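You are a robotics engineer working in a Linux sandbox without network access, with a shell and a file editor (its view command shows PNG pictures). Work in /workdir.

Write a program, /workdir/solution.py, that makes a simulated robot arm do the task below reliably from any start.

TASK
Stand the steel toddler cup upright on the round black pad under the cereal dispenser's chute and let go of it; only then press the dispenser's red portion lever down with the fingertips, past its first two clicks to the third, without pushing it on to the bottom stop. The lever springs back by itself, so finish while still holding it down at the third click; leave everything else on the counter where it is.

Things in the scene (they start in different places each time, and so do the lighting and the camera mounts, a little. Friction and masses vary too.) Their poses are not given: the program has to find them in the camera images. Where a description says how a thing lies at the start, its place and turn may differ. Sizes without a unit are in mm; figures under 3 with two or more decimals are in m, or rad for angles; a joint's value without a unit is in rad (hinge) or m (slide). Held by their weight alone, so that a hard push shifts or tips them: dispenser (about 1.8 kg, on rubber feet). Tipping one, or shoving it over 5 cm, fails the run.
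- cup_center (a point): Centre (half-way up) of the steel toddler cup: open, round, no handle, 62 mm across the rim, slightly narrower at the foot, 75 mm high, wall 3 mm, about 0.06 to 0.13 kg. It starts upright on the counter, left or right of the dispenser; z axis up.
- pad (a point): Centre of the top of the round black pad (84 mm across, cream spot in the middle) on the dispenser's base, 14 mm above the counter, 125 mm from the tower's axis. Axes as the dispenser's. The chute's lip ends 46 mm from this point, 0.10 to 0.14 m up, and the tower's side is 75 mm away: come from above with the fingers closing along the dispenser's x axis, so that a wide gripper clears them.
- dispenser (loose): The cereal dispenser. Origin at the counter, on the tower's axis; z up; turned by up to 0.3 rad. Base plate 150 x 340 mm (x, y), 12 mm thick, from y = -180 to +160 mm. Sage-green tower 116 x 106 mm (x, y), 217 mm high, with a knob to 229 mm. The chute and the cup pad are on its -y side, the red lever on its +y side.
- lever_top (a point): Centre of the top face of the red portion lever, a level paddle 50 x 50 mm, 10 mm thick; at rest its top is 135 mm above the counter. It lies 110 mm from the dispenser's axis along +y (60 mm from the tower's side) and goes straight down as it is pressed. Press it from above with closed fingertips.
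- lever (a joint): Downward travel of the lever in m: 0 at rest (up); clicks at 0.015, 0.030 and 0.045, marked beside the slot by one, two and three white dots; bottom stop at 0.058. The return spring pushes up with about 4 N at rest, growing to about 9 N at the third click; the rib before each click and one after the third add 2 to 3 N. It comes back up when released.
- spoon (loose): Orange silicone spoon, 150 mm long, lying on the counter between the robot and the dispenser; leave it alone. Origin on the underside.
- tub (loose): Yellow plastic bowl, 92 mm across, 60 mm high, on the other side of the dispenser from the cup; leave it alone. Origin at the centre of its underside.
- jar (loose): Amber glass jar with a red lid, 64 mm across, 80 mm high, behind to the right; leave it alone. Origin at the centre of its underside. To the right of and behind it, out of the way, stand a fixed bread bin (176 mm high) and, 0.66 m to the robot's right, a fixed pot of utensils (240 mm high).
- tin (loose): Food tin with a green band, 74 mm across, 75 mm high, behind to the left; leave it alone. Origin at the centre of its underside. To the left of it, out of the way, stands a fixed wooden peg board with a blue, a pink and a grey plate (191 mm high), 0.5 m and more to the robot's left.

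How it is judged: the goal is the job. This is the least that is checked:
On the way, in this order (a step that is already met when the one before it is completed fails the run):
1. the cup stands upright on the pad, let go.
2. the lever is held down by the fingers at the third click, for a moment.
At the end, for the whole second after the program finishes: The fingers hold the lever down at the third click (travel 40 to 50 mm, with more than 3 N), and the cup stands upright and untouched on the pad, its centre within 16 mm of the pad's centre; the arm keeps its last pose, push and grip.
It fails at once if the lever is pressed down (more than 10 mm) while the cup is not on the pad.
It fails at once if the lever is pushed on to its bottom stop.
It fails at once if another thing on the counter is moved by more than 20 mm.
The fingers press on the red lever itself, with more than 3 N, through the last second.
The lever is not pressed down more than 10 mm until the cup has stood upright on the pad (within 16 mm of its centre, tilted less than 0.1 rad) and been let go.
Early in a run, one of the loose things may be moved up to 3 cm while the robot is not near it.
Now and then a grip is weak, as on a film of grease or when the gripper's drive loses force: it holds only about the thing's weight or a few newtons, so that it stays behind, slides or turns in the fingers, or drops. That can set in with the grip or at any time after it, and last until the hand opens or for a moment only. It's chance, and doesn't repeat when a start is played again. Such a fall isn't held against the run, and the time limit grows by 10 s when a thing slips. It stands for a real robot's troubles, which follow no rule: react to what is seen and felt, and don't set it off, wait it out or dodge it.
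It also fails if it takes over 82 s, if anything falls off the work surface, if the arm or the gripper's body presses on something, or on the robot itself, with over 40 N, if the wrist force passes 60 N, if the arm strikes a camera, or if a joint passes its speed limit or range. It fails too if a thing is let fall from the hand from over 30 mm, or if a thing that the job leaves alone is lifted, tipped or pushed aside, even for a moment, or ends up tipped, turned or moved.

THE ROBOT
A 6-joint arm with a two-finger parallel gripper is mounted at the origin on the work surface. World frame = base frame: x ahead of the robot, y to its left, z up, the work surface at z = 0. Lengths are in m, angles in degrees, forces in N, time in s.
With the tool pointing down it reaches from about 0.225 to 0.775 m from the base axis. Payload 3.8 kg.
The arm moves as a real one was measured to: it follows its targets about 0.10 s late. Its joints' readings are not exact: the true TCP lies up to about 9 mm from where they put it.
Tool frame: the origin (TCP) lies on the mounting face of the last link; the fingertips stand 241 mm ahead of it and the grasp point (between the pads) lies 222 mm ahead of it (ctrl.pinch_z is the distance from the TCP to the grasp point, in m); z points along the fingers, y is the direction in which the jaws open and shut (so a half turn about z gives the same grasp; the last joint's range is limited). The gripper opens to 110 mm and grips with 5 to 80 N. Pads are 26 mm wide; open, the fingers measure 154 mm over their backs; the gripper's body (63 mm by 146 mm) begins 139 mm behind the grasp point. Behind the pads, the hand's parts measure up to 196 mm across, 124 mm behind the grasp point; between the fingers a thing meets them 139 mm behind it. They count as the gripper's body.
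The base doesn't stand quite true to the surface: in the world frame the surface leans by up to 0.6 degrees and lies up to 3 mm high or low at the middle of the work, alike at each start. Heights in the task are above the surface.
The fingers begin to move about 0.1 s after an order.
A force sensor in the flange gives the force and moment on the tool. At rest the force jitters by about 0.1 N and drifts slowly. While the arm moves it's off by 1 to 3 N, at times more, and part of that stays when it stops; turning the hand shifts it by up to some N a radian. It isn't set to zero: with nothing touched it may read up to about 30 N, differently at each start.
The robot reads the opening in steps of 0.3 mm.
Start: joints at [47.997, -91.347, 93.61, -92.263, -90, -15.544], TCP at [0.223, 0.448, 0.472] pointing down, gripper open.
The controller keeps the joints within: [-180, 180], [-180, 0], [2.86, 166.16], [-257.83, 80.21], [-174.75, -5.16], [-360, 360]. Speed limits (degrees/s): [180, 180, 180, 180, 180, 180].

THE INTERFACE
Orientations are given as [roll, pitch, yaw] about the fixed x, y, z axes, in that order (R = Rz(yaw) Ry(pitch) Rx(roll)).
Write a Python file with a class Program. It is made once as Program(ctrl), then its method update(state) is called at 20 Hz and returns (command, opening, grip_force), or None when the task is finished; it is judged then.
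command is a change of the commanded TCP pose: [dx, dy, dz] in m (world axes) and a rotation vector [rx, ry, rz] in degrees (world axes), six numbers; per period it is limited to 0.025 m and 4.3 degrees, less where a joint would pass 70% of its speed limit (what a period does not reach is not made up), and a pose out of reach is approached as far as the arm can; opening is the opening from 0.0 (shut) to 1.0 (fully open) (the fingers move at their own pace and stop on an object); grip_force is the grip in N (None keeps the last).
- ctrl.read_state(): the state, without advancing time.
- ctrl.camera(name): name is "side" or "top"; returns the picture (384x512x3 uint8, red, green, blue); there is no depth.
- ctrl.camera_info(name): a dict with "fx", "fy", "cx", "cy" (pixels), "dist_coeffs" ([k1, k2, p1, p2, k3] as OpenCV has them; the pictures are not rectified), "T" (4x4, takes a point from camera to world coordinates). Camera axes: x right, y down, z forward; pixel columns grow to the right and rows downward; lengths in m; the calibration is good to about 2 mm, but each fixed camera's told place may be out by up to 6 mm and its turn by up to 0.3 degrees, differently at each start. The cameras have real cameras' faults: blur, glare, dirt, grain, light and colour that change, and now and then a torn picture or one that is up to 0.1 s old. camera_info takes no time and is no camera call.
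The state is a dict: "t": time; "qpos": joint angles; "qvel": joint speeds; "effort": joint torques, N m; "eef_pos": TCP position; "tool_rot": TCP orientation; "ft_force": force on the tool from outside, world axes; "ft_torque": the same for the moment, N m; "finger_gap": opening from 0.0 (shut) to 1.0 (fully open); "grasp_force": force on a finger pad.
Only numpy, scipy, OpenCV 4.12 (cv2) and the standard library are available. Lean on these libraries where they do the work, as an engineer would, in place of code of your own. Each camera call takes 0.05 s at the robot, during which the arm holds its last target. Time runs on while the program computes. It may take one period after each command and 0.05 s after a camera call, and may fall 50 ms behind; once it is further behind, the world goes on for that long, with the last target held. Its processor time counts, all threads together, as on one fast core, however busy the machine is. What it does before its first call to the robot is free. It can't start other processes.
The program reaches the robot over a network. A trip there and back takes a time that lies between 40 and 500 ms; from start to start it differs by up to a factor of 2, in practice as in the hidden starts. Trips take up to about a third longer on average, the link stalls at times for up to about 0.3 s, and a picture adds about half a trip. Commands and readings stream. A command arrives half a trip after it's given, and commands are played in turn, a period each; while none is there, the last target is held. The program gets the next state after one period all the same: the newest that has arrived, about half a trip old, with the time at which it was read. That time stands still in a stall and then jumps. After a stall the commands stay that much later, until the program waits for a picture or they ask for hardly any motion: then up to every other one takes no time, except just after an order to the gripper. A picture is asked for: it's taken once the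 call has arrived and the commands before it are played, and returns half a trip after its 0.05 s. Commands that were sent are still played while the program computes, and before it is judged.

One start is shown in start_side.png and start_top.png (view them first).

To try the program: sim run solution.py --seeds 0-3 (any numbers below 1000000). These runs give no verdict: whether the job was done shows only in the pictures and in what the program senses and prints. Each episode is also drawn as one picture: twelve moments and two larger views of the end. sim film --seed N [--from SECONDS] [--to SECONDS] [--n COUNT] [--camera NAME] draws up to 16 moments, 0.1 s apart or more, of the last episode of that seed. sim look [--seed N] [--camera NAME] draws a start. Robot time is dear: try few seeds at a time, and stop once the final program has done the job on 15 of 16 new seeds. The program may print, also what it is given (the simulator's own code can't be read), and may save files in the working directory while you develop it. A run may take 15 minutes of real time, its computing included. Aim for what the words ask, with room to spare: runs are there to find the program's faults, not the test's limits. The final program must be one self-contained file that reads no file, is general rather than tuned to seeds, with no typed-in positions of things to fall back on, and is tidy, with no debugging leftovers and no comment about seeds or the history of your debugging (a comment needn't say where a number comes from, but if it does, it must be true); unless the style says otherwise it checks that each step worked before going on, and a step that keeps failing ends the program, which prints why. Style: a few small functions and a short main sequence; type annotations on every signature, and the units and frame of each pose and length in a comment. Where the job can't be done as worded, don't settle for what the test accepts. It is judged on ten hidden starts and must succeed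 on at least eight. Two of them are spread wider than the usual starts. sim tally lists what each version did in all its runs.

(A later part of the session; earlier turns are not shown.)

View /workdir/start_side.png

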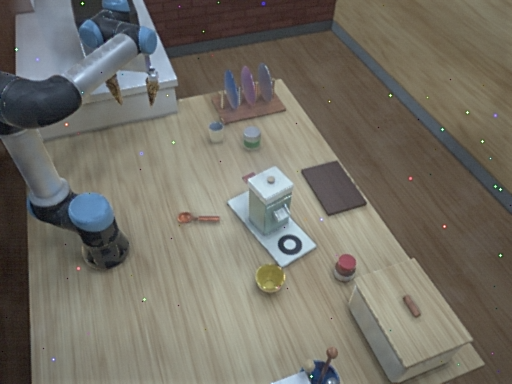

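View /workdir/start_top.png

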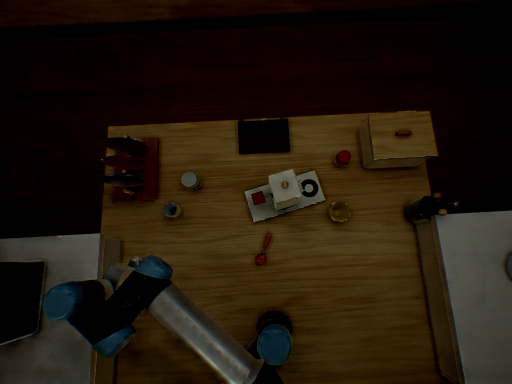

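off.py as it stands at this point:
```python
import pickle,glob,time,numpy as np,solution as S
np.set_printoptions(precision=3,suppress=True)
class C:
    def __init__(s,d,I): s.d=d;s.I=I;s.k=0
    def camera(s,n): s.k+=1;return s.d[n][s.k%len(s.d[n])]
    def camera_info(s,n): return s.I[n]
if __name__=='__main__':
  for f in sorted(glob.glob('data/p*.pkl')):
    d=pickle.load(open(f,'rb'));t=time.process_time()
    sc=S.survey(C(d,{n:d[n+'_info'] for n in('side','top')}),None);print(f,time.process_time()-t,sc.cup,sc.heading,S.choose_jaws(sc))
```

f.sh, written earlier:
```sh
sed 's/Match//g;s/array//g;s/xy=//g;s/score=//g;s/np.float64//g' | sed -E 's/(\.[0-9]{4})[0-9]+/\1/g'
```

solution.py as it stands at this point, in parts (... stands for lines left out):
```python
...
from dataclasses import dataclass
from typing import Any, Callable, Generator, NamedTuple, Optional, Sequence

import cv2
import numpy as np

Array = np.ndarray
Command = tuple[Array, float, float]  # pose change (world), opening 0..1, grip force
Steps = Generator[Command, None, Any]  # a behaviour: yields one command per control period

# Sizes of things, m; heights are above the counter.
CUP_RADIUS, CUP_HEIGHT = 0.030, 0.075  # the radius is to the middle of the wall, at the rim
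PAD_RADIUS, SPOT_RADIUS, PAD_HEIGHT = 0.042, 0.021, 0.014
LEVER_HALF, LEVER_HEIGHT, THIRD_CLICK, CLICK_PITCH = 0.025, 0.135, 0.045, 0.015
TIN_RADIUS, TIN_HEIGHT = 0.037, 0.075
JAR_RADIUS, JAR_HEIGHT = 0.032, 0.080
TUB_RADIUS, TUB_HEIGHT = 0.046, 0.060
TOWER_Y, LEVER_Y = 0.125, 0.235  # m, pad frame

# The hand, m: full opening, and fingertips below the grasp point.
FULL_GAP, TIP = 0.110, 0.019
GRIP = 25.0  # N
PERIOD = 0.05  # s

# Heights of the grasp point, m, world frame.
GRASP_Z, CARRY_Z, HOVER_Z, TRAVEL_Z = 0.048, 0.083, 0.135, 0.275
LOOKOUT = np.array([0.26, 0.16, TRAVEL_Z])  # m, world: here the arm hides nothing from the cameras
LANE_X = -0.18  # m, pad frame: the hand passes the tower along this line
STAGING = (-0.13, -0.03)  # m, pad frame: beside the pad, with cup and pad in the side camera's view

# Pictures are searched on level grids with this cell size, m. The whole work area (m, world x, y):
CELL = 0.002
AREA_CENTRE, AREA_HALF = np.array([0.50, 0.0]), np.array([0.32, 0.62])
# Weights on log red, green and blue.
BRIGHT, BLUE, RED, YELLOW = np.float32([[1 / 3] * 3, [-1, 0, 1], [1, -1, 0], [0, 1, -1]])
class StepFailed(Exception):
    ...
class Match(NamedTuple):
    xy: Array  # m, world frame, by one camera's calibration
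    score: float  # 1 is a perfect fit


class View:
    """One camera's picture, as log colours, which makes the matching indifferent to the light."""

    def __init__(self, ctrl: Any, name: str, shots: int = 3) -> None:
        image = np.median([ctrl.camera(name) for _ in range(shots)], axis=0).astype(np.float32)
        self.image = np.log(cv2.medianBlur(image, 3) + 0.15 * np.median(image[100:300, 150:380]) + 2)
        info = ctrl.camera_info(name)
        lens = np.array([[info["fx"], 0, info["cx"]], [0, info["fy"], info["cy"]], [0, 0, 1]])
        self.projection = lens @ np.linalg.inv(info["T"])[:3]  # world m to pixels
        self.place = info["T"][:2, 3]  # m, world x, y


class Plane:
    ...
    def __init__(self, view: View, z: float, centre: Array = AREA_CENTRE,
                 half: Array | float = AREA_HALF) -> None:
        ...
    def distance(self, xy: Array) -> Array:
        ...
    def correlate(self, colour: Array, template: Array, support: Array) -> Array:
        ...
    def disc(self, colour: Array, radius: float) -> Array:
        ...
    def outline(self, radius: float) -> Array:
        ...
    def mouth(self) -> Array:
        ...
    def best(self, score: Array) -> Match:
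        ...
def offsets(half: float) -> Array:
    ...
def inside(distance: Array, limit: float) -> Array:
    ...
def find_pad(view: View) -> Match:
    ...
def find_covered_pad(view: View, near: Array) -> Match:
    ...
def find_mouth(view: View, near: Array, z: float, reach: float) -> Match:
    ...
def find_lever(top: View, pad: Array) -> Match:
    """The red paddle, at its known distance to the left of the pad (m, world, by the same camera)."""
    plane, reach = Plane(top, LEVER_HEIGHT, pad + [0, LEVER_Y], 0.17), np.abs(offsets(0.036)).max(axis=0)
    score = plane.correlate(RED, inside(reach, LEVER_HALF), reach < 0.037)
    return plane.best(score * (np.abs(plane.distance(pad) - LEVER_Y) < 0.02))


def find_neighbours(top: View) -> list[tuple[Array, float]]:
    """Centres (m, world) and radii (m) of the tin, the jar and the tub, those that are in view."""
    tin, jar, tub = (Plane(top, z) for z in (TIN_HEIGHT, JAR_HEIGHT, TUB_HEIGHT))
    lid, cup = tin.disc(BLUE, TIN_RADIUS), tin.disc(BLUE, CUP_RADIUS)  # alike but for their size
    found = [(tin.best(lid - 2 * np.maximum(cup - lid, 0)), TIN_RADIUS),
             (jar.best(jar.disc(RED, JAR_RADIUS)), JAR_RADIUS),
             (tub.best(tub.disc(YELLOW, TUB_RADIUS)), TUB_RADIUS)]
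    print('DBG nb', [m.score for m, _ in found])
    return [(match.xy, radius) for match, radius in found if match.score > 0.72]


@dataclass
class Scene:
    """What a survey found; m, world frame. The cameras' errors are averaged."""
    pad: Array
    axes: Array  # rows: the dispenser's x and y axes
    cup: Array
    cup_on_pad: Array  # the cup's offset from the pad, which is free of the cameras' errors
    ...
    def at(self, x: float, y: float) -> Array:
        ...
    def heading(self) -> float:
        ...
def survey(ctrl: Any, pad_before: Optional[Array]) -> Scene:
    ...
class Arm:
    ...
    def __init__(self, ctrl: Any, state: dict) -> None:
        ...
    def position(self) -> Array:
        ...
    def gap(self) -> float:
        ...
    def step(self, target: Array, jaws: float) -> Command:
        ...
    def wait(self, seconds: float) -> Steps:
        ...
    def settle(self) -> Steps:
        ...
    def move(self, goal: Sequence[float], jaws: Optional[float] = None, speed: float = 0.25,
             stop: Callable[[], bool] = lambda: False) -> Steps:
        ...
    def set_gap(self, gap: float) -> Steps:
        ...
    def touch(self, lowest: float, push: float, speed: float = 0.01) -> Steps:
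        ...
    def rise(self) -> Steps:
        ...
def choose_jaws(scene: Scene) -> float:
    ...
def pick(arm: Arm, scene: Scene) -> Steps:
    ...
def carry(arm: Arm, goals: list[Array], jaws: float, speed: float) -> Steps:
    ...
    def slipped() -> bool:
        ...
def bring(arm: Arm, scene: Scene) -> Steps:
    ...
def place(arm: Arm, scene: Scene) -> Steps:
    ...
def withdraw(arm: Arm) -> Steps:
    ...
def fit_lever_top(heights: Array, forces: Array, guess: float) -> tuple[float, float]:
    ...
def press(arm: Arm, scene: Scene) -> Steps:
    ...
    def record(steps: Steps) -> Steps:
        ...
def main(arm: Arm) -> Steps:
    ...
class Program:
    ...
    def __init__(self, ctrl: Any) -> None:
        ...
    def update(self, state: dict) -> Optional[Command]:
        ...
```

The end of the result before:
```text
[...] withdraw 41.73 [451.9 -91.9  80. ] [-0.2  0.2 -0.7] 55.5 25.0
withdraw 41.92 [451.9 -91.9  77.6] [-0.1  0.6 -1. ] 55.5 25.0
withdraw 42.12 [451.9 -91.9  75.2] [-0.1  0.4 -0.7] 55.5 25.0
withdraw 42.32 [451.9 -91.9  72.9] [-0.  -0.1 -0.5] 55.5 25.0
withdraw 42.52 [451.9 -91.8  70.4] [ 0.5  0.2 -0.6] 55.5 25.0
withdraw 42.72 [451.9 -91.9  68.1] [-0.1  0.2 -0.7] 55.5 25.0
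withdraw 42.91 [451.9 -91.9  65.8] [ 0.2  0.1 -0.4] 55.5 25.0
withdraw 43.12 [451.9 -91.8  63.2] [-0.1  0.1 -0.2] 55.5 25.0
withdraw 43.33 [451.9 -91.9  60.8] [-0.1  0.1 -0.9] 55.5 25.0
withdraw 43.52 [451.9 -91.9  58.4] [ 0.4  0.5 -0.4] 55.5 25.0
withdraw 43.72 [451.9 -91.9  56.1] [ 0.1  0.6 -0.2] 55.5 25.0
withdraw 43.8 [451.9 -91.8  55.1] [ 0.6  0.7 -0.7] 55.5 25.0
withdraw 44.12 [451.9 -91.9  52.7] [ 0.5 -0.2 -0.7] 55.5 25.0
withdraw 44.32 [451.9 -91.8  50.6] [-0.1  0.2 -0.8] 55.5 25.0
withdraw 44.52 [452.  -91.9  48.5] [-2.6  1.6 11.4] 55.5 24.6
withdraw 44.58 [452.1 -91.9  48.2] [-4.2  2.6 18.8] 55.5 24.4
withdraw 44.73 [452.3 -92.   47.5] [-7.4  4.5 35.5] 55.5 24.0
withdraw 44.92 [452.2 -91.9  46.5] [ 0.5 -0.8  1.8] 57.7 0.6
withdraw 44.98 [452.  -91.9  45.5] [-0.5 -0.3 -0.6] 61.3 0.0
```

```bash
cd /workdir; cat > v3.py <<'E'
from off import *
import cv2,sys
rows=[]
for f in sorted(glob.glob(sys.argv[1])):
    log,pics,I=pickle.load(open(f,'rb'))
    st=[p for p in pics if 'top' not in p[3] and p[1][2]<.07];sv=[p for i,p in enumerate(pics) if 'top' in p[3] and i and pics[i-1][1][2]<.07]
    if not st or not sv: continue
    row=[]
    for d,n in((st[0][3],'side'),(sv[0][3],'side'),(sv[0][3],'top')):
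        v=S.View(C(d,I),n);P=S.Plane(v,.089,st[0][1][:2],.09);im=np.exp(P.image);im=im/np.percentile(im,99)*255
        g=lambda s:np.dstack([s*255]*3)
        row+=[im,g(P.disc(S.BLUE,.03)),g(P.outline(.029))]
    rows.append(np.hstack(row))
cv2.imwrite('m.png',cv2.resize(np.clip(np.vstack(rows),0,255).astype(np.uint8),None,fx=2.4,fy=2.4,interpolation=cv2.INTER_CUBIC)[...,::-1])
E
python3 v3.py 'logs/r*'
```

View /workdir/m.png

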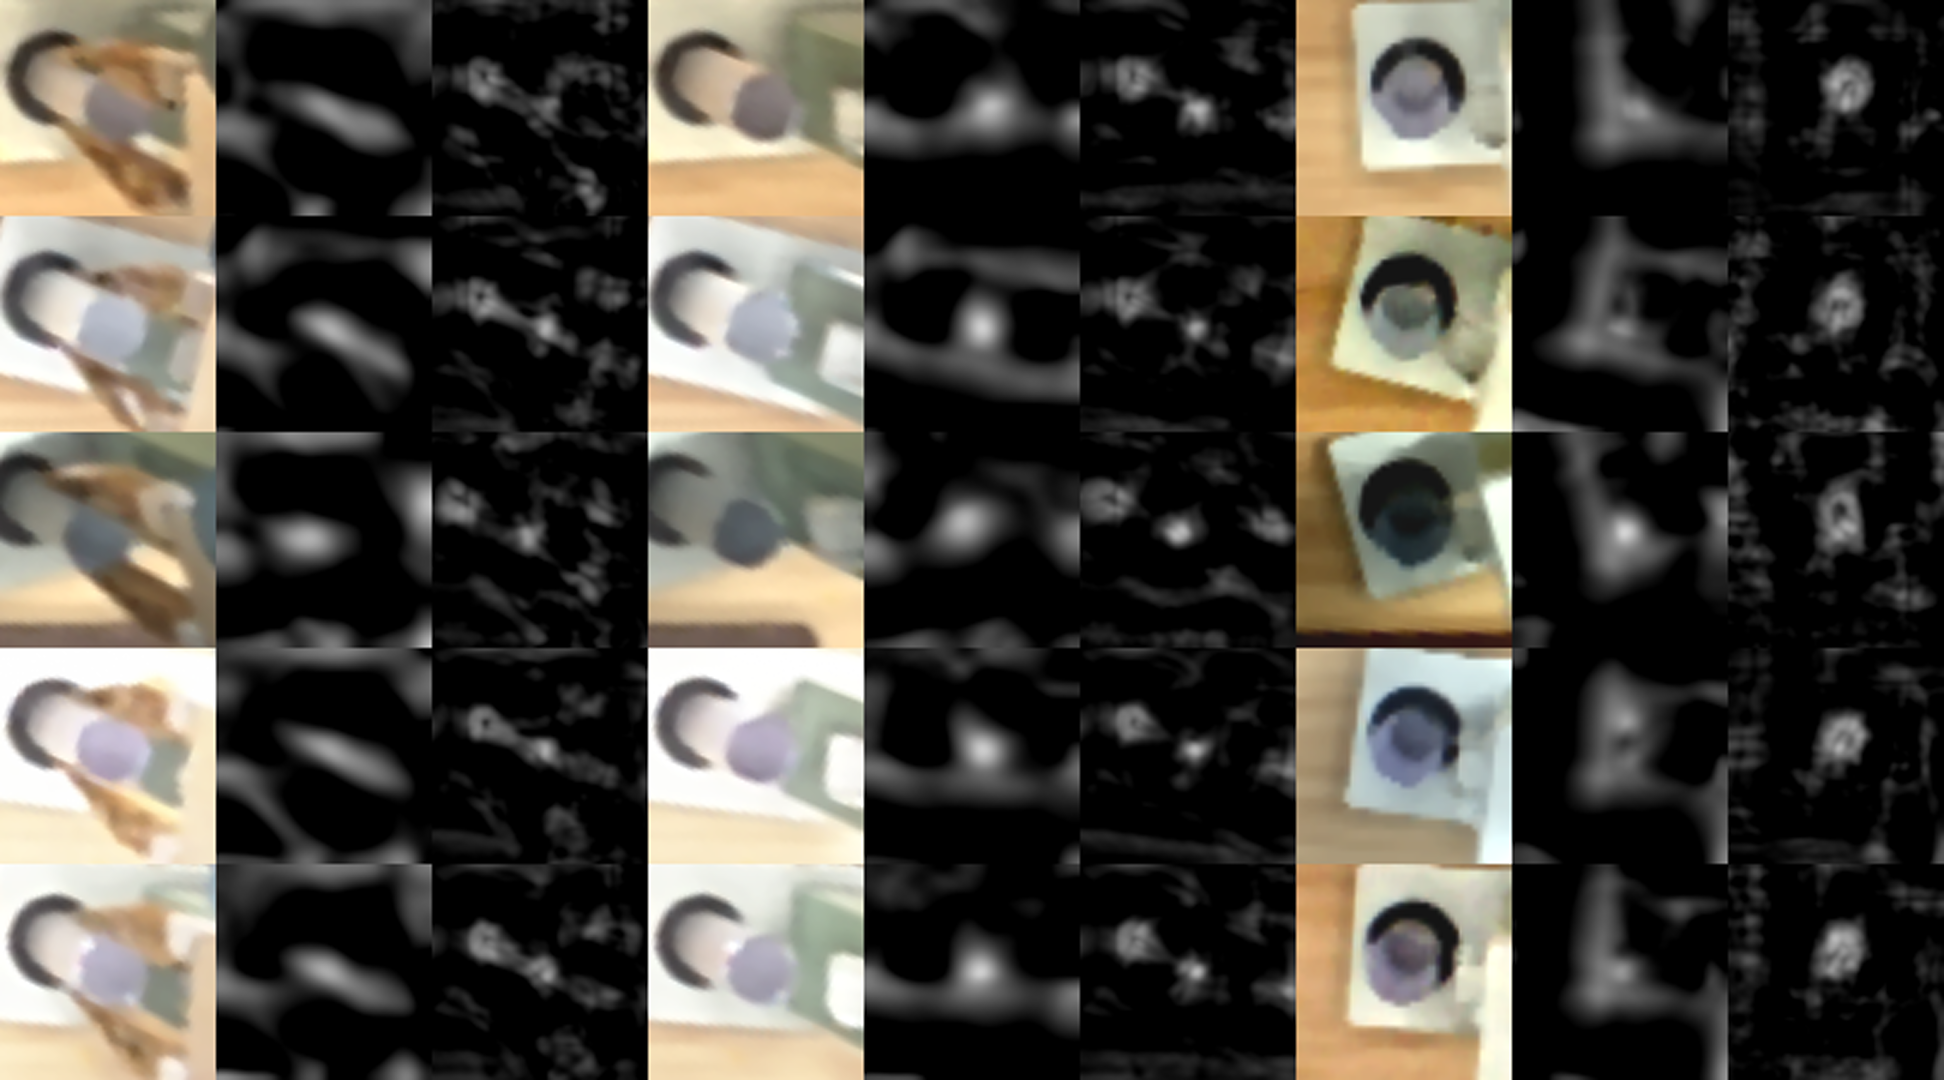

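```bash
cd /workdir; python3 - <<'E'
s=open('solution.py').read()
head=s[:s.index('@dataclass')]
head=head.replace('''GRIP = 25.0  # N
''','''FIRM_GRIP, LIGHT_GRIP = 25.0, 10.0  # N
PAD_GIVE = 0.00006  # m of gap per N of grip
''').replace('''# Heights of the grasp point, m, world frame.
GRASP_Z, CARRY_Z, HOVER_Z, TRAVEL_Z = 0.048, 0.083, 0.135, 0.275
LOOKOUT = np.array([0.26, 0.16, TRAVEL_Z])''','''GRASP_HEIGHT = 0.050  # m: the grasp point above the cup's foot
# Heights of the grasp point, m, world frame. The cup travels low, but clear of spoon and base plate.
CARRY_Z, HOVER_Z, TRAVEL_Z = 0.103, 0.145, 0.275
LOOKOUT = np.array([0.22, 0.30, TRAVEL_Z])''').replace("STAGING = (-0.13, -0.03)","STAGING = (-0.14, -0.015)")
head=head.replace('''name: str, shots: int = 3) -> None:
        image = np.median([ctrl.camera(name) for _ in range(shots)]''','''name: str) -> None:
        image = np.median([ctrl.camera(name) for _ in range(3)]''')
head=head.replace('''TOWER_Y, LEVER_Y = 0.125, 0.235  # m, pad frame
''','''TOWER_Y, LEVER_Y = 0.125, 0.235  # m, pad frame
PLATE_LOW, PLATE_HIGH = (-0.075, -0.055), (0.075, 0.285)  # m, pad frame: the base plate's corners
''').replace("    print('DBG nb', [m.score for m, _ in found])\n","")
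body='''def find_loose_cup(side: View, top: View, skew: Array, others: list[Disc]) -> tuple[Array, Array]:
    """The cup by the side and by the top camera (m, world); skew (m) is their usual difference."""
    plane = Plane(top, CUP_HEIGHT)
    by_side = Plane(side, CUP_HEIGHT, AREA_CENTRE + skew).mouth()
    score = plane.mouth() + cv2.dilate(by_side, np.ones((11, 11))) / 2
    for centre, radius in others:
        score[plane.distance(centre) < radius] = 0
    near = plane.best(score).xy
    seen_side, seen_top = find_mouth(side, near + skew, CUP_HEIGHT, 0.02), find_mouth(top, near, CUP_HEIGHT, 0.01)
    print('DBG cup', seen_side, seen_top)
    if max(seen_side.score, seen_top.score) < 0.7 and min(seen_side.score, seen_top.score) < 0.6:
        raise StepFailed("no upright cup is in sight")
    if seen_side.score < seen_top.score - 0.15:
        return seen_top.xy + skew, seen_top.xy
    if seen_top.score < seen_side.score - 0.15:
        return seen_side.xy, seen_side.xy - skew
    return seen_side.xy, seen_top.xy


@dataclass
class Scene:
    """What a survey found; m, world frame, with the two cameras' errors averaged."""
    pad: Array
    axes: Array  # rows: the dispenser's x and y axes
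    cup: Array
    side_error: Array  # where the side camera puts the cup, less `cup`
    side_place: Array  # where the side camera is
    neighbours: list[Disc]

    def at(self, x: float, y: float) -> Array:
        """A point of the pad frame (m) in the world frame."""
        return self.pad + np.array([x, y]) @ self.axes

    @property
    def heading(self) -> float:
        """Direction of the dispenser's x axis, degrees from world x."""
        return float(np.degrees(np.arctan2(self.axes[0, 1], self.axes[0, 0])))

    @property
    def cup_offset(self) -> Array:
        """The cup in the pad frame, m."""
        return self.axes @ (self.cup - self.pad)

    @property
    def cup_floor(self) -> float:
        """Height of what the cup stands on, m above the counter."""
        on_plate = np.all((PLATE_LOW < self.cup_offset) & (self.cup_offset < PLATE_HIGH))
        return PAD_HEIGHT if on_plate else 0.0


def survey(ctrl: Any, before: Optional[Scene]) -> Scene:
    """Find everything in both cameras; the survey before helps when the cup covers the pad."""
    side, top = View(ctrl, "side"), View(ctrl, "top")
    pad_side, pad_top = find_pad(side), find_pad(top)
    print('DBG ring', pad_side, pad_top)
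    covered = before is not None and min(pad_side.score, pad_top.score) < 0.85
    if covered:
        pad_side, pad_top = find_covered_pad(side, before.pad), find_covered_pad(top, before.pad)
    skew = pad_side.xy - pad_top.xy
    if min(pad_side.score, pad_top.score) < 0.6 or np.linalg.norm(skew) > 0.035:
        raise StepFailed("the pad is not in sight")
    lever = find_lever(top, pad_top.xy)
    if lever.score < 0.6:
        raise StepFailed("the lever is not in sight")
    along = (lever.xy - pad_top.xy) / np.linalg.norm(lever.xy - pad_top.xy)
    neighbours = find_neighbours(top)

    # From above, the pad's edges confuse the cup's, so there only the side camera is believed.
    on_pad = find_mouth(side, pad_side.xy, CUP_HEIGHT + PAD_HEIGHT, 0.045)
    print('DBG survey', covered, pad_side, pad_top, lever.score, 'onpad', on_pad, on_pad.xy - pad_side.xy)
    if covered and on_pad.score > 0.52:
        cup_side, cup_top = on_pad.xy, on_pad.xy - skew
    else:
        cup_side, cup_top = find_loose_cup(side, top, skew, neighbours + [(pad_top.xy, PAD_RADIUS)])
    return Scene((pad_side.xy + pad_top.xy) / 2, np.array([[along[1], -along[0]], along]),
                 (cup_side + cup_top) / 2, (cup_side - cup_top) / 2, side.place, neighbours)


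# ---------------------------------------------------------------- motion

class Arm:
    """Keeps the commanded pose and turns goals into commands."""

    def __init__(self, ctrl: Any) -> None:
        self.ctrl, self.state = ctrl, ctrl.read_state()
        self.target = self.position  # m, world: the commanded grasp point
        self.jaws = self.state["tool_rot"][2] + 90  # degrees from world x: the closing direction
        self.opening, self.grip = 1.0, FIRM_GRIP
        self.trace: list[tuple[float, float]] = []  # grasp point's z (m, world) and upward force

    @property
    def position(self) -> Array:
        """The grasp point by the joints' readings, m, world frame."""
        return self.state["eef_pos"] - [0, 0, self.ctrl.pinch_z]

    @property
    def force(self) -> Array:
        """The wrist's force reading, world axes; it has an unknown zero."""
        return self.state["ft_force"]

    @property
    def width(self) -> float:
        """What is between the fingers, m, whatever the force with which they squeeze it."""
        return self.state["finger_gap"] * FULL_GAP + PAD_GIVE * self.state["grasp_force"]

    @property
    def holding(self) -> bool:
        """Whether the fingers were told to shut and have stopped on something as wide as the cup."""
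        return self.opening == 0 and 0.048 < self.width < 0.068

    def step(self, target: Array, jaws: float) -> Command:
        """The command that takes the grasp point to target (m, world) and the jaws to an angle."""
        change = np.r_[target - self.target, 0, 0, jaws - self.jaws]
        self.target, self.jaws = target, jaws
        self.trace.append((self.position[2], self.force[2]))
        return change, self.opening, self.grip

    def wait(self, seconds: float) -> Steps:
        """Hold still; returns the mean force reading of the last 0.2 s."""
        forces = []
        for _ in range(round(seconds / PERIOD)):
            yield self.step(self.target, self.jaws)
            forces.append(self.force)
        return np.mean(forces[-4:], axis=0)

    def settle(self) -> Steps:
        """Wait until the readings, which come late, show the arm at its target."""
        for _ in range(40):
            yield from self.wait(PERIOD)
            if np.linalg.norm(self.position - self.target) < 0.0007:
                return
        if np.linalg.norm(self.position - self.target) > 0.005:
            self.target = self.position
            raise StepFailed("the arm did not reach its target")

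    def move(self, goal: Sequence[float], jaws: Optional[float] = None, speed: float = 0.25,
             stop: Callable[[], bool] = lambda: False) -> Steps:
        """Go straight to goal (m, world) at a mean speed (m/s); returns False if stop() ended it."""
        start, shift = self.target, np.array(goal) - self.target
        first, turn = self.jaws, 0.0 if jaws is None else jaws - self.jaws
        count = int(max(np.linalg.norm(shift) / speed, abs(turn) / 45, 0.3) / PERIOD) + 1
        for part in (1 - np.cos(np.linspace(0, np.pi, count + 1)[1:])) / 2:
            if stop():
                return False
            yield self.step(start + part * shift, first + part * turn)
        return True

    def touch(self, lowest: float, push: float, speed: float) -> Steps:
        """Sink at speed (m/s) until something pushes back (N); False if not by lowest (m, world z)."""
        rest = yield from self.wait(0.25)
        while self.force[2] - rest[2] < push:
            if self.target[2] <= lowest and self.position[2] < lowest + 0.001:
                return False
            lead = self.position[2] - 0.45 * speed  # late readings must not let it run far ahead
            z = min(self.target[2], max(self.target[2] - speed * PERIOD, lead, lowest))
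            yield self.step(np.r_[self.target[:2], z], self.jaws)
        return True

    def work_fingers(self, opening: float, done: Callable[[], bool]) -> Steps:
        """Move the fingers gently to an opening (0..1), and wait until done() or for 1 s."""
        for self.opening in np.linspace(self.state["finger_gap"], opening, 12):
            yield from self.wait(PERIOD)
        for _ in range(20):
            if done():
                break
            yield from self.wait(PERIOD)
        yield from self.wait(0.15)

    def grasp(self) -> Steps:
        """Shut the fingers on the cup."""
        self.grip = FIRM_GRIP
        yield from self.work_fingers(0.0, lambda: self.state["grasp_force"] > FIRM_GRIP / 4)
        print('DBG grip', self.width, self.state["grasp_force"])
        if not self.holding:
            yield from self.release()
            raise StepFailed("the fingers missed the cup")

    def release(self) -> Steps:
        """Open the fingers clear of the cup."""
        yield from self.work_fingers(0.95, lambda: self.state["finger_gap"] > 0.9)
        if self.state["finger_gap"] < 0.8:
            raise StepFailed("the fingers did not open")

    def set_down(self) -> Steps:
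        """Lower the cup until it stands, and let go. In a light grip it slides rather than jams."""
        self.grip = LIGHT_GRIP
        if (yield from self.touch(GRASP_HEIGHT, 3.0, 0.008)):
            yield from self.move(self.position)
        yield from self.release()


# ---------------------------------------------------------------- the task's steps

def choose_jaws(scene: Scene) -> float:
    """The closing direction (degrees from world x) that leaves the open fingers room enough."""
    sight = scene.cup - scene.side_place
    across = np.degrees(np.arctan2(-sight[0], sight[1]))  # keeps the cup in the side camera's view
    angles = np.arange(-90.0, 91.0, 5.0)
    reach = np.c_[np.cos(np.radians(angles)), np.sin(np.radians(angles))]
    # Obstacles (m, world) with their radii, and how far out (m) the hand reaches at their heights.
    obstacles = [(centre, radius, 0.058) for centre, radius in scene.neighbours]
    obstacles += [(scene.at(0, LEVER_Y), 0.035, 0.07), (scene.at(0, TOWER_Y), 0.07, 0.085)]
    room = np.min([np.linalg.norm(scene.cup + sign * out * reach - centre, axis=1) - radius - 0.013
                   for centre, radius, out in obstacles for sign in (-1, 1)], axis=0)
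    return float(angles[np.argmax(np.minimum(room, 0.04) - 1e-4 * np.abs(angles - across))])


def pick(arm: Arm, scene: Scene) -> Steps:
    """Go over the cup, look again in case it has been moved, and grip it."""
    arm.opening = 1.0
    yield from arm.move([*scene.cup, TRAVEL_Z], choose_jaws(scene))
    yield from arm.move([*scene.cup, HOVER_Z])
    yield from arm.settle()
    seen = find_mouth(View(arm.ctrl, "side"), scene.cup + scene.side_error,
                      scene.cup_floor + CUP_HEIGHT, 0.045)
    print('DBG hover', seen, seen.xy - scene.side_error - scene.cup, arm.jaws)
    if seen.score > 0.6:
        scene.cup = seen.xy - scene.side_error
    yield from arm.move([*scene.cup, HOVER_Z - 0.02], choose_jaws(scene), 0.1)
    rest = yield from arm.wait(0.3)
    if not (yield from arm.move([*scene.cup, scene.cup_floor + GRASP_HEIGHT], speed=0.05,
                                stop=lambda: np.linalg.norm(arm.force - rest) > 7)):
        raise StepFailed("the fingers met something on the way down to the cup")
    yield from arm.settle()
    yield from arm.grasp()


def carry(arm: Arm, goal: Sequence[float], jaws: Optional[float] = None, speed: float = 0.12) -> Steps:
    """Move the held cup to goal (m, world), minding that it stays held and meets nothing."""
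    rest = arm.force
    arrived = yield from arm.move(
        goal, jaws, speed, lambda: not arm.holding or np.linalg.norm(arm.force - rest) > 12)
    if arrived:
        yield from arm.settle()
    if not arm.holding:
        raise StepFailed("the cup slipped out of the fingers")
    if not arrived:
        raise StepFailed("the cup met something on its way")


def bring(arm: Arm, scene: Scene) -> Steps:
    """Carry the cup in front of the tower to the staging point; returns whether it has slid."""
    route = [arm.target[:2]]  # m, world
    if scene.cup_offset[1] > 0.05:
        route += [scene.at(LANE_X, min(scene.cup_offset[1], 0.35)), scene.at(LANE_X, 0.03)]
    route += [scene.at(*STAGING)]
    width, slid = arm.width, False
    for leg, point in enumerate(route):
        jaws = scene.heading if leg >= max(1, len(route) - 2) else None
        yield from carry(arm, [*point, CARRY_Z + 0.02 * slid], jaws, 0.12 if leg else 0.06)
        # The cup widens towards its rim, so sliding down shows in the gap. It then hangs lower.
        if not slid and arm.width > width + 0.0012:
            slid = True
            print('DBG slid', arm.state['t'], arm.width, width)
            yield from carry(arm, [*point, CARRY_Z + 0.02], speed=0.06)
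    return slid


def place(arm: Arm, scene: Scene, slid: bool) -> Steps:
    """Centre the cup on the pad by the side camera, set it down and let go."""
    side = View(arm.ctrl, "side")
    pad = find_pad(side)
    if pad.score < 0.7:
        pad = find_covered_pad(side, scene.pad + scene.side_error)
    held = find_mouth(side, arm.target[:2] + scene.side_error, CARRY_Z - GRASP_HEIGHT + CUP_HEIGHT, 0.03)
    print('DBG staging', pad, held, held.xy - arm.target[:2] - scene.side_error)
    goal = pad.xy - (held.xy - arm.target[:2] if held.score > 0.5 else scene.side_error)  # m, world
    yield from carry(arm, [*(goal - 0.018 * scene.axes[1]), arm.target[2]], speed=0.1)  # wide of the chute
    if not slid:
        yield from carry(arm, [*goal, GRASP_HEIGHT + PAD_HEIGHT + 0.012], speed=0.05)
    for tries_left in (2, 1, 0):
        yield from arm.set_down()
        cup = find_mouth(View(arm.ctrl, "side"), pad.xy, CUP_HEIGHT + PAD_HEIGHT, 0.04)
        print('DBG set', arm.position[2], cup, cup.xy - pad.xy)
        if cup.score < 0.5 or np.linalg.norm(pad.xy - cup.xy) < 0.007 or not tries_left:
            return
        yield from arm.move([*arm.target[:2], min(arm.target[2], GRASP_HEIGHT + PAD_HEIGHT)], speed=0.05)
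        yield from arm.grasp()
        yield from carry(arm, arm.target + [0, 0, 0.007])
        yield from carry(arm, arm.target + [*(pad.xy - cup.xy), 0], speed=0.04)


def withdraw(arm: Arm) -> Steps:
    """Put down what is still held, rise clear of everything and go to the lookout."""
    if arm.holding:
        yield from arm.set_down()
    yield from arm.move([*arm.target[:2], TRAVEL_Z])
    yield from arm.move(LOOKOUT, speed=0.3)
    yield from arm.settle()


def fit_lever(heights: Array, forces: Array, guess: float) -> tuple[float, float]:
    """Fit spring and ribs to a press. Returns the hand's z at contact (m, world) and a rib's force."""
    fits = []
    for top in guess + np.arange(-0.025, 0.008, 0.0002):
        travel = top - heights
        contact = np.clip(travel / 0.0006, 0, 1)
        rib = np.interp(travel % CLICK_PITCH, [0.002, 0.0035, 0.011], [0, 1, 0])
        terms = np.c_[np.ones_like(travel), contact, contact * travel, contact * rib]
        gains = np.linalg.lstsq(terms, forces, rcond=None)[0]
        fits.append((np.sum((terms @ gains - forces) ** 2), top, gains[3]))
    return min(fits)[1:]


def press(arm: Arm, scene: Scene) -> Steps:
    """Feel for the lever, press it past two clicks and stop in the third."""
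    lever, expected = scene.at(0, LEVER_Y), LEVER_HEIGHT + TIP  # m, world; the hand's z at contact
    arm.opening, arm.grip = 0.0, FIRM_GRIP
    yield from arm.move([*lever, expected + 0.06], scene.heading)
    yield from arm.move([*lever, expected + 0.02], speed=0.06)
    yield from arm.settle()
    rest = (yield from arm.wait(0.3))[2]
    arm.trace.clear()
    if not (yield from arm.touch(expected - 0.018, 2.5, 0.012)):
        raise StepFailed("the fingertips did not find the lever")
    guess = arm.position[2]
    free = yield from arm.move([*lever, guess - 0.038], speed=0.011, stop=lambda: arm.force[2] - rest > 20)
    top, rib = fit_lever(*np.array(arm.trace).T, guess)
    print('DBG lever', guess, top, rib)
    if not free or rib < 1.0:
        raise StepFailed("the lever's clicks were not felt")
    yield from arm.move([*lever, top - THIRD_CLICK - 0.0007], speed=0.01)  # the arm gives a little
    push = (yield from arm.wait(1.2))[2] - rest
    travel = top - arm.position[2]
    if not (5 < push < 15 and abs(travel - THIRD_CLICK) < 0.003):
        raise StepFailed(f"the lever is not held at the third click ({push:.1f} N)")
    print(f"Done: the cup stands {1000 * np.linalg.norm(scene.cup_offset):.1f} mm from the pad's centre, "
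          f"the lever is held at {1000 * travel:.1f} mm with {push:.1f} N.")


def main(arm: Arm) -> Steps:
    """Place the cup until a survey shows it standing on the pad; only then press."""
    scene, trouble = None, ""
    for attempt in range(6):
        try:
            if attempt:
                yield from withdraw(arm)
            scene = survey(arm.ctrl, scene)
            if np.linalg.norm(scene.cup_offset) < 0.011:
                return (yield from press(arm, scene))
            yield from pick(arm, scene)
            slid = yield from bring(arm, scene)
            yield from place(arm, scene, slid)
            trouble = "the cup was not seen standing in the middle of the pad"
        except StepFailed as error:
            trouble = str(error)
            print(f"At {arm.state['t']:.1f} s {trouble}.")
    print(f"Giving up: {trouble}.")


class Program:
    """Runs the main sequence, one command per call."""

    def __init__(self, ctrl: Any) -> None:
        self.arm = Arm(ctrl)
        self.steps = main(self.arm)

    def update(self, state: dict) -> Optional[Command]:
        self.arm.state = state
        return next(self.steps, None)
'''
head=head.replace("list[tuple[Array, float]]:\n    \"\"\"Centres (m, world) and radii (m) of the tin","list[Disc]:\n    \"\"\"Outlines of the tin").replace("Steps = Generator","Disc = tuple[Array, float]  # centre (m, world x, y) and radius (m)\nSteps = Generator")
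open('solution.py','w').write(head+body)
E
python3 off.py | sh f.sh; cat > off2.py <<'E'
from off import *
import sys
for f in sorted(glob.glob(sys.argv[1])):
    log,pics,I=pickle.load(open(f,'rb'));sc=None;print(f)
    for p in pics:
        if 'top' in p[3]:
            try: sc=S.survey(C(p[3],I),sc);print('   ->',sc.cup_offset)
            except S.StepFailed as e: print(e)
E
python3 off2.py 'logs/r*' | sh f.sh
```

```text
DBG ring (([ 0.564, -0.192]), 0.9521) (([ 0.571, -0.189]), 0.9642)
DBG survey False (([ 0.564, -0.192]), 0.9521) (([ 0.571, -0.189]), 0.9642) 0.8834 onpad (([ 0.543, -0.229]), 0.4215) [-0.021 -0.037]
DBG cup (([0.458, 0.328]), 0.8668) (([0.469, 0.335]), 0.9218)
data/p000.pkl 0.3431 [0.464 0.331] -16.4187 -15.0
DBG ring (([ 0.65 , -0.015]), 0.9352) (([ 0.649, -0.002]), 0.9637)
DBG survey False (([ 0.65 , -0.015]), 0.9352) (([ 0.649, -0.002]), 0.9637) 0.8804 onpad (([0.621, 0.012]), 0.2287) [-0.029  0.027]
DBG cup (([0.601, 0.335]), 0.8269) (([0.602, 0.353]), 0.8894)
data/p001.pkl 0.3225 [0.602 0.344] 16.1040 40.0
DBG ring (([ 0.552, -0.116]), 0.9523) (([ 0.547, -0.118]), 0.9737)
DBG survey False (([ 0.552, -0.116]), 0.9523) (([ 0.547, -0.118]), 0.9737) 0.8897 onpad (([ 0.537, -0.156]), 0.3564) [-0.015 -0.04 ]
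DBG cup (([0.408, 0.493]), 0.8716) (([0.404, 0.492]), 0.8890)
data/p002.pkl 0.3212 [0.406 0.492] -13.6536 -10.0
DBG ring (([ 0.585, -0.191]), 0.9368) (([ 0.581, -0.185]), 0.9551)
DBG survey False (([ 0.585, -0.191]), 0.9368) (([ 0.581, -0.185]), 0.9551) 0.8943 onpad (([ 0.57 , -0.233]), 0.3477) [-0.015 -0.041]
DBG cup (([0.449, 0.387]), 0.8430) (([0.448, 0.39 ]), 0.9234)
data/p003.pkl 0.3201 [0.449 0.388] -14.1213 -15.0
DBG ring (([ 0.532, -0.133]), 0.8739) (([ 0.533, -0.135]), 0.9395)
DBG survey False (([ 0.532, -0.133]), 0.8739) (([ 0.533, -0.135]), 0.9395) 0.9140 onpad (([ 0.51 , -0.171]), 0.3833) [-0.023 -0.038]
DBG cup (([ 0.436, -0.466]), 0.8960) (([ 0.436, -0.466]), 0.9021)
data/p004.pkl 0.3179 [ 0.436 -0.466] -7.1013 -30.0
DBG ring (([ 0.604, -0.051]), 0.9210) (([ 0.601, -0.05 ]), 0.9656)
DBG survey False (([ 0.604, -0.051]), 0.9210) (([ 0.601, -0.05 ]), 0.9656) 0.9444 onpad (([ 0.618, -0.058]), 0.3102) [ 0.014 -0.007]
DBG cup (([0.56 , 0.311]), 0.9007) (([0.559, 0.318]), 0.9315)
data/p005.pkl 0.3226 [0.56  0.314] 3.2852 -20.0
DBG ring (([ 0.575, -0.126]), 0.9379) (([ 0.572, -0.132]), 0.9578)
DBG survey False (([ 0.575, -0.126]), 0.9379) (([ 0.572, -0.132]), 0.9578) 0.9250 onpad (([ 0.552, -0.163]), 0.4579) [-0.024 -0.037]
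DBG cup (([ 0.488, -0.388]), 0.9333) (([ 0.487, -0.393]), 0.8792)
data/p006.pkl 0.3197 [ 0.488 -0.391] -3.5297 -35.0
DBG ring (([ 0.499, -0.116]), 0.9474) (([ 0.5  , -0.109]), 0.9540)
DBG survey False (([ 0.499, -0.116]), 0.9474) (([ 0.5  , -0.109]), 0.9540) 0.9336 onpad (([ 0.479, -0.154]), 0.4025) [-0.02  -0.038]
DBG cup (([ 0.451, -0.49 ]), 0.9383) (([ 0.453, -0.485]), 0.9043)
data/p007.pkl 0.3152 [ 0.452 -0.488] 10.2049 -35.0
DBG ring (([ 0.501, -0.036]), 0.9371) (([ 0.506, -0.038]), 0.9707)
DBG survey False (([ 0.501, -0.036]), 0.9371) (([ 0.506, -0.038]), 0.9707) 0.9267 onpad (([ 0.53 , -0.053]), 0.2800) [ 0.029 -0.017]
DBG cup (([0.507, 0.322]), 0.8073) (([0.513, 0.32 ]), 0.9205)
data/p008.pkl 0.3141 [0.51  0.321] -8.7636 -15.0
DBG ring (([ 0.541, -0.03 ]), 0.9619) (([ 0.555, -0.03 ]), 0.9502)
DBG survey False (([ 0.541, -0.03 ]), 0.9619) (([ 0.555, -0.03 ]), 0.9502) 0.8750 onpad (([ 0.524, -0.071]), 0.3183) [-0.017 -0.041]
DBG cup (([ 0.467, -0.319]), 0.8942) (([ 0.48 , -0.319]), 0.9202)
data/p009.pkl 0.3290 [ 0.473 -0.319] 9.9032 -30.0
DBG ring (([ 0.542, -0.227]), 0.9628) (([ 0.538, -0.232]), 0.9468)
DBG survey False (([ 0.542, -0.227]), 0.9628) (([ 0.538, -0.232]), 0.9468) 0.9197 onpad (([ 0.513, -0.258]), 0.3887) [-0.029 -0.031]
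DBG cup (([0.42 , 0.521]), 0.8851) (([0.42 , 0.516]), 0.9258)
data/p010.pkl 0.3277 [0.42  0.519] -11.7485 -10.0
DBG ring (([ 0.568, -0.191]), 0.9667) (([ 0.562, -0.194]), 0.8947)
DBG survey False (([ 0.568, -0.191]), 0.9667) (([ 0.562, -0.194]), 0.8947) 0.8753 onpad (([ 0.543, -0.225]), 0.3829) [-0.025 -0.035]
DBG cup (([ 0.454, -0.4  ]), 0.8863) (([ 0.449, -0.403]), 0.7836)
data/p011.pkl 0.3200 [ 0.452 -0.402] -15.4414 -30.0
logs/r220041895.pkl
DBG ring (([ 0.604, -0.051]), 0.9207) (([ 0.601, -0.05 ]), 0.9648)
DBG survey False (([ 0.604, -0.051]), 0.9207) (([ 0.601, -0.05 ]), 0.9648) 0.9418 onpad (([ 0.617, -0.057]), 0.3053) [ 0.013 -0.005]
DBG cup (([0.56 , 0.311]), 0.9008) (([0.559, 0.318]), 0.9312)
   -> [-0.022  0.367]
DBG ring (([ 0.603, -0.051]), 0.5982) (([ 0.599, -0.05 ]), 0.6477)
DBG survey True (([ 0.604, -0.05 ]), 0.9305) (([ 0.601, -0.05 ]), 0.9297) 0.9406 onpad (([ 0.603, -0.049]), 0.6939) [-0.001  0.001]
   -> [-0.001  0.001]
logs/r220041898.pkl
DBG ring (([ 0.552, -0.116]), 0.9517) (([ 0.547, -0.118]), 0.9747)
DBG survey False (([ 0.552, -0.116]), 0.9517) (([ 0.547, -0.118]), 0.9747) 0.8876 onpad (([ 0.537, -0.156]), 0.3489) [-0.015 -0.04 ]
DBG cup (([0.408, 0.492]), 0.8722) (([0.404, 0.491]), 0.8985)
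   -> [-0.283  0.558]
DBG ring (([ 0.562, -0.088]), 0.9561) (([ 0.557, -0.091]), 0.9707)
DBG survey False (([ 0.562, -0.088]), 0.9561) (([ 0.557, -0.091]), 0.9707) 0.8908 onpad (([ 0.541, -0.126]), 0.3333) [-0.021 -0.038]
DBG cup (([0.428, 0.442]), 0.6621) (([0.416, 0.444]), 0.8725)
   -> [-0.262  0.487]
DBG ring (([ 0.562, -0.088]), 0.9561) (([ 0.557, -0.091]), 0.9694)
DBG survey False (([ 0.562, -0.088]), 0.9561) (([ 0.557, -0.091]), 0.9694) 0.8829 onpad (([ 0.541, -0.126]), 0.3434) [-0.021 -0.038]
DBG cup (([0.427, 0.441]), 0.6169) (([0.412, 0.444]), 0.8941)
   -> [-0.267  0.486]
DBG ring (([ 0.562, -0.088]), 0.9561) (([ 0.557, -0.091]), 0.9688)
DBG survey False (([ 0.562, -0.088]), 0.9561) (([ 0.557, -0.091]), 0.9688) 0.8843 onpad (([ 0.541, -0.126]), 0.3428) [-0.021 -0.038]
DBG cup (([ 0.456, -0.086]), 0.7630) (([ 0.451, -0.089]), 0.7328)
   -> [-0.103 -0.023]
DBG ring (([ 0.561, -0.087]), 0.5736) (([ 0.555, -0.09 ]), 0.5798)
DBG survey True (([ 0.562, -0.086]), 0.9408) (([ 0.557, -0.09 ]), 0.9613) 0.8897 onpad (([ 0.561, -0.082]), 0.7129) [-0.001  0.004]
   -> [-0.001  0.004]
logs/r220041899.pkl
DBG ring (([ 0.65 , -0.015]), 0.9360) (([ 0.649, -0.002]), 0.9639)
DBG survey False (([ 0.65 , -0.015]), 0.9360) (([ 0.649, -0.002]), 0.9639) 0.8807 onpad (([0.623, 0.017]), 0.2390) [-0.027  0.032]
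DBG cup (([0.602, 0.335]), 0.8259) (([0.602, 0.353]), 0.8911)
   -> [0.052 0.352]
DBG ring (([ 0.65 , -0.014]), 0.6194) (([ 0.649, -0.002]), 0.5737)
DBG survey True (([ 0.65 , -0.014]), 0.9413) (([ 0.649, -0.002]), 0.9267) 0.8846 onpad (([ 0.645, -0.009]), 0.6787) [-0.005  0.006]
   -> [-0.003  0.007]
logs/r220064018.pkl
DBG ring (([ 0.532, -0.133]), 0.8726) (([ 0.533, -0.135]), 0.9395)
DBG survey False (([ 0.532, -0.133]), 0.8726) (([ 0.533, -0.135]), 0.9395) 0.9130 onpad (([ 0.51 , -0.171]), 0.3917) [-0.023 -0.038]
DBG cup (([ 0.436, -0.466]), 0.8949) (([ 0.436, -0.466]), 0.9017)
   -> [-0.055 -0.341]
DBG ring (([ 0.533, -0.133]), 0.6111) (([ 0.533, -0.135]), 0.5703)
DBG survey True (([ 0.533, -0.132]), 0.9285) (([ 0.534, -0.136]), 0.9364) 0.9183 onpad (([ 0.532, -0.13 ]), 0.7395) [-0.002  0.002]
   -> [-0.002  0.002]
DBG ring (([ 0.532, -0.136]), 0.6222) (([ 0.533, -0.135]), 0.6300)
DBG survey True (([ 0.533, -0.133]), 0.9076) (([ 0.534, -0.136]), 0.8650) 0.9188 onpad (([ 0.529, -0.14 ]), 0.7160) [-0.003 -0.007]
   -> [-0.002 -0.007]
DBG ring (([ 0.532, -0.136]), 0.6153) (([ 0.533, -0.135]), 0.6315)
DBG survey True (([ 0.533, -0.133]), 0.9172) (([ 0.534, -0.136]), 0.8589) 0.9201 onpad (([ 0.53, -0.14]), 0.7575) [-0.003 -0.006]
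   -> [-0.002 -0.007]
logs/r220065416.pkl
DBG ring (([ 0.575, -0.126]), 0.9407) (([ 0.572, -0.132]), 0.9598)
DBG survey False (([ 0.575, -0.126]), 0.9407) (([ 0.572, -0.132]), 0.9598) 0.9283 onpad (([ 0.551, -0.163]), 0.4398) [-0.024 -0.037]
DBG cup (([ 0.488, -0.388]), 0.9292) (([ 0.487, -0.393]), 0.8883)
   -> [-0.07  -0.266]
DBG ring (([ 0.575, -0.125]), 0.6345) (([ 0.571, -0.13 ]), 0.6264)
DBG survey True (([ 0.576, -0.125]), 0.9625) (([ 0.573, -0.132]), 0.9249) 0.9288 onpad (([ 0.574, -0.123]), 0.7590) [-0.002  0.001]
   -> [-0.002  0.001]
```

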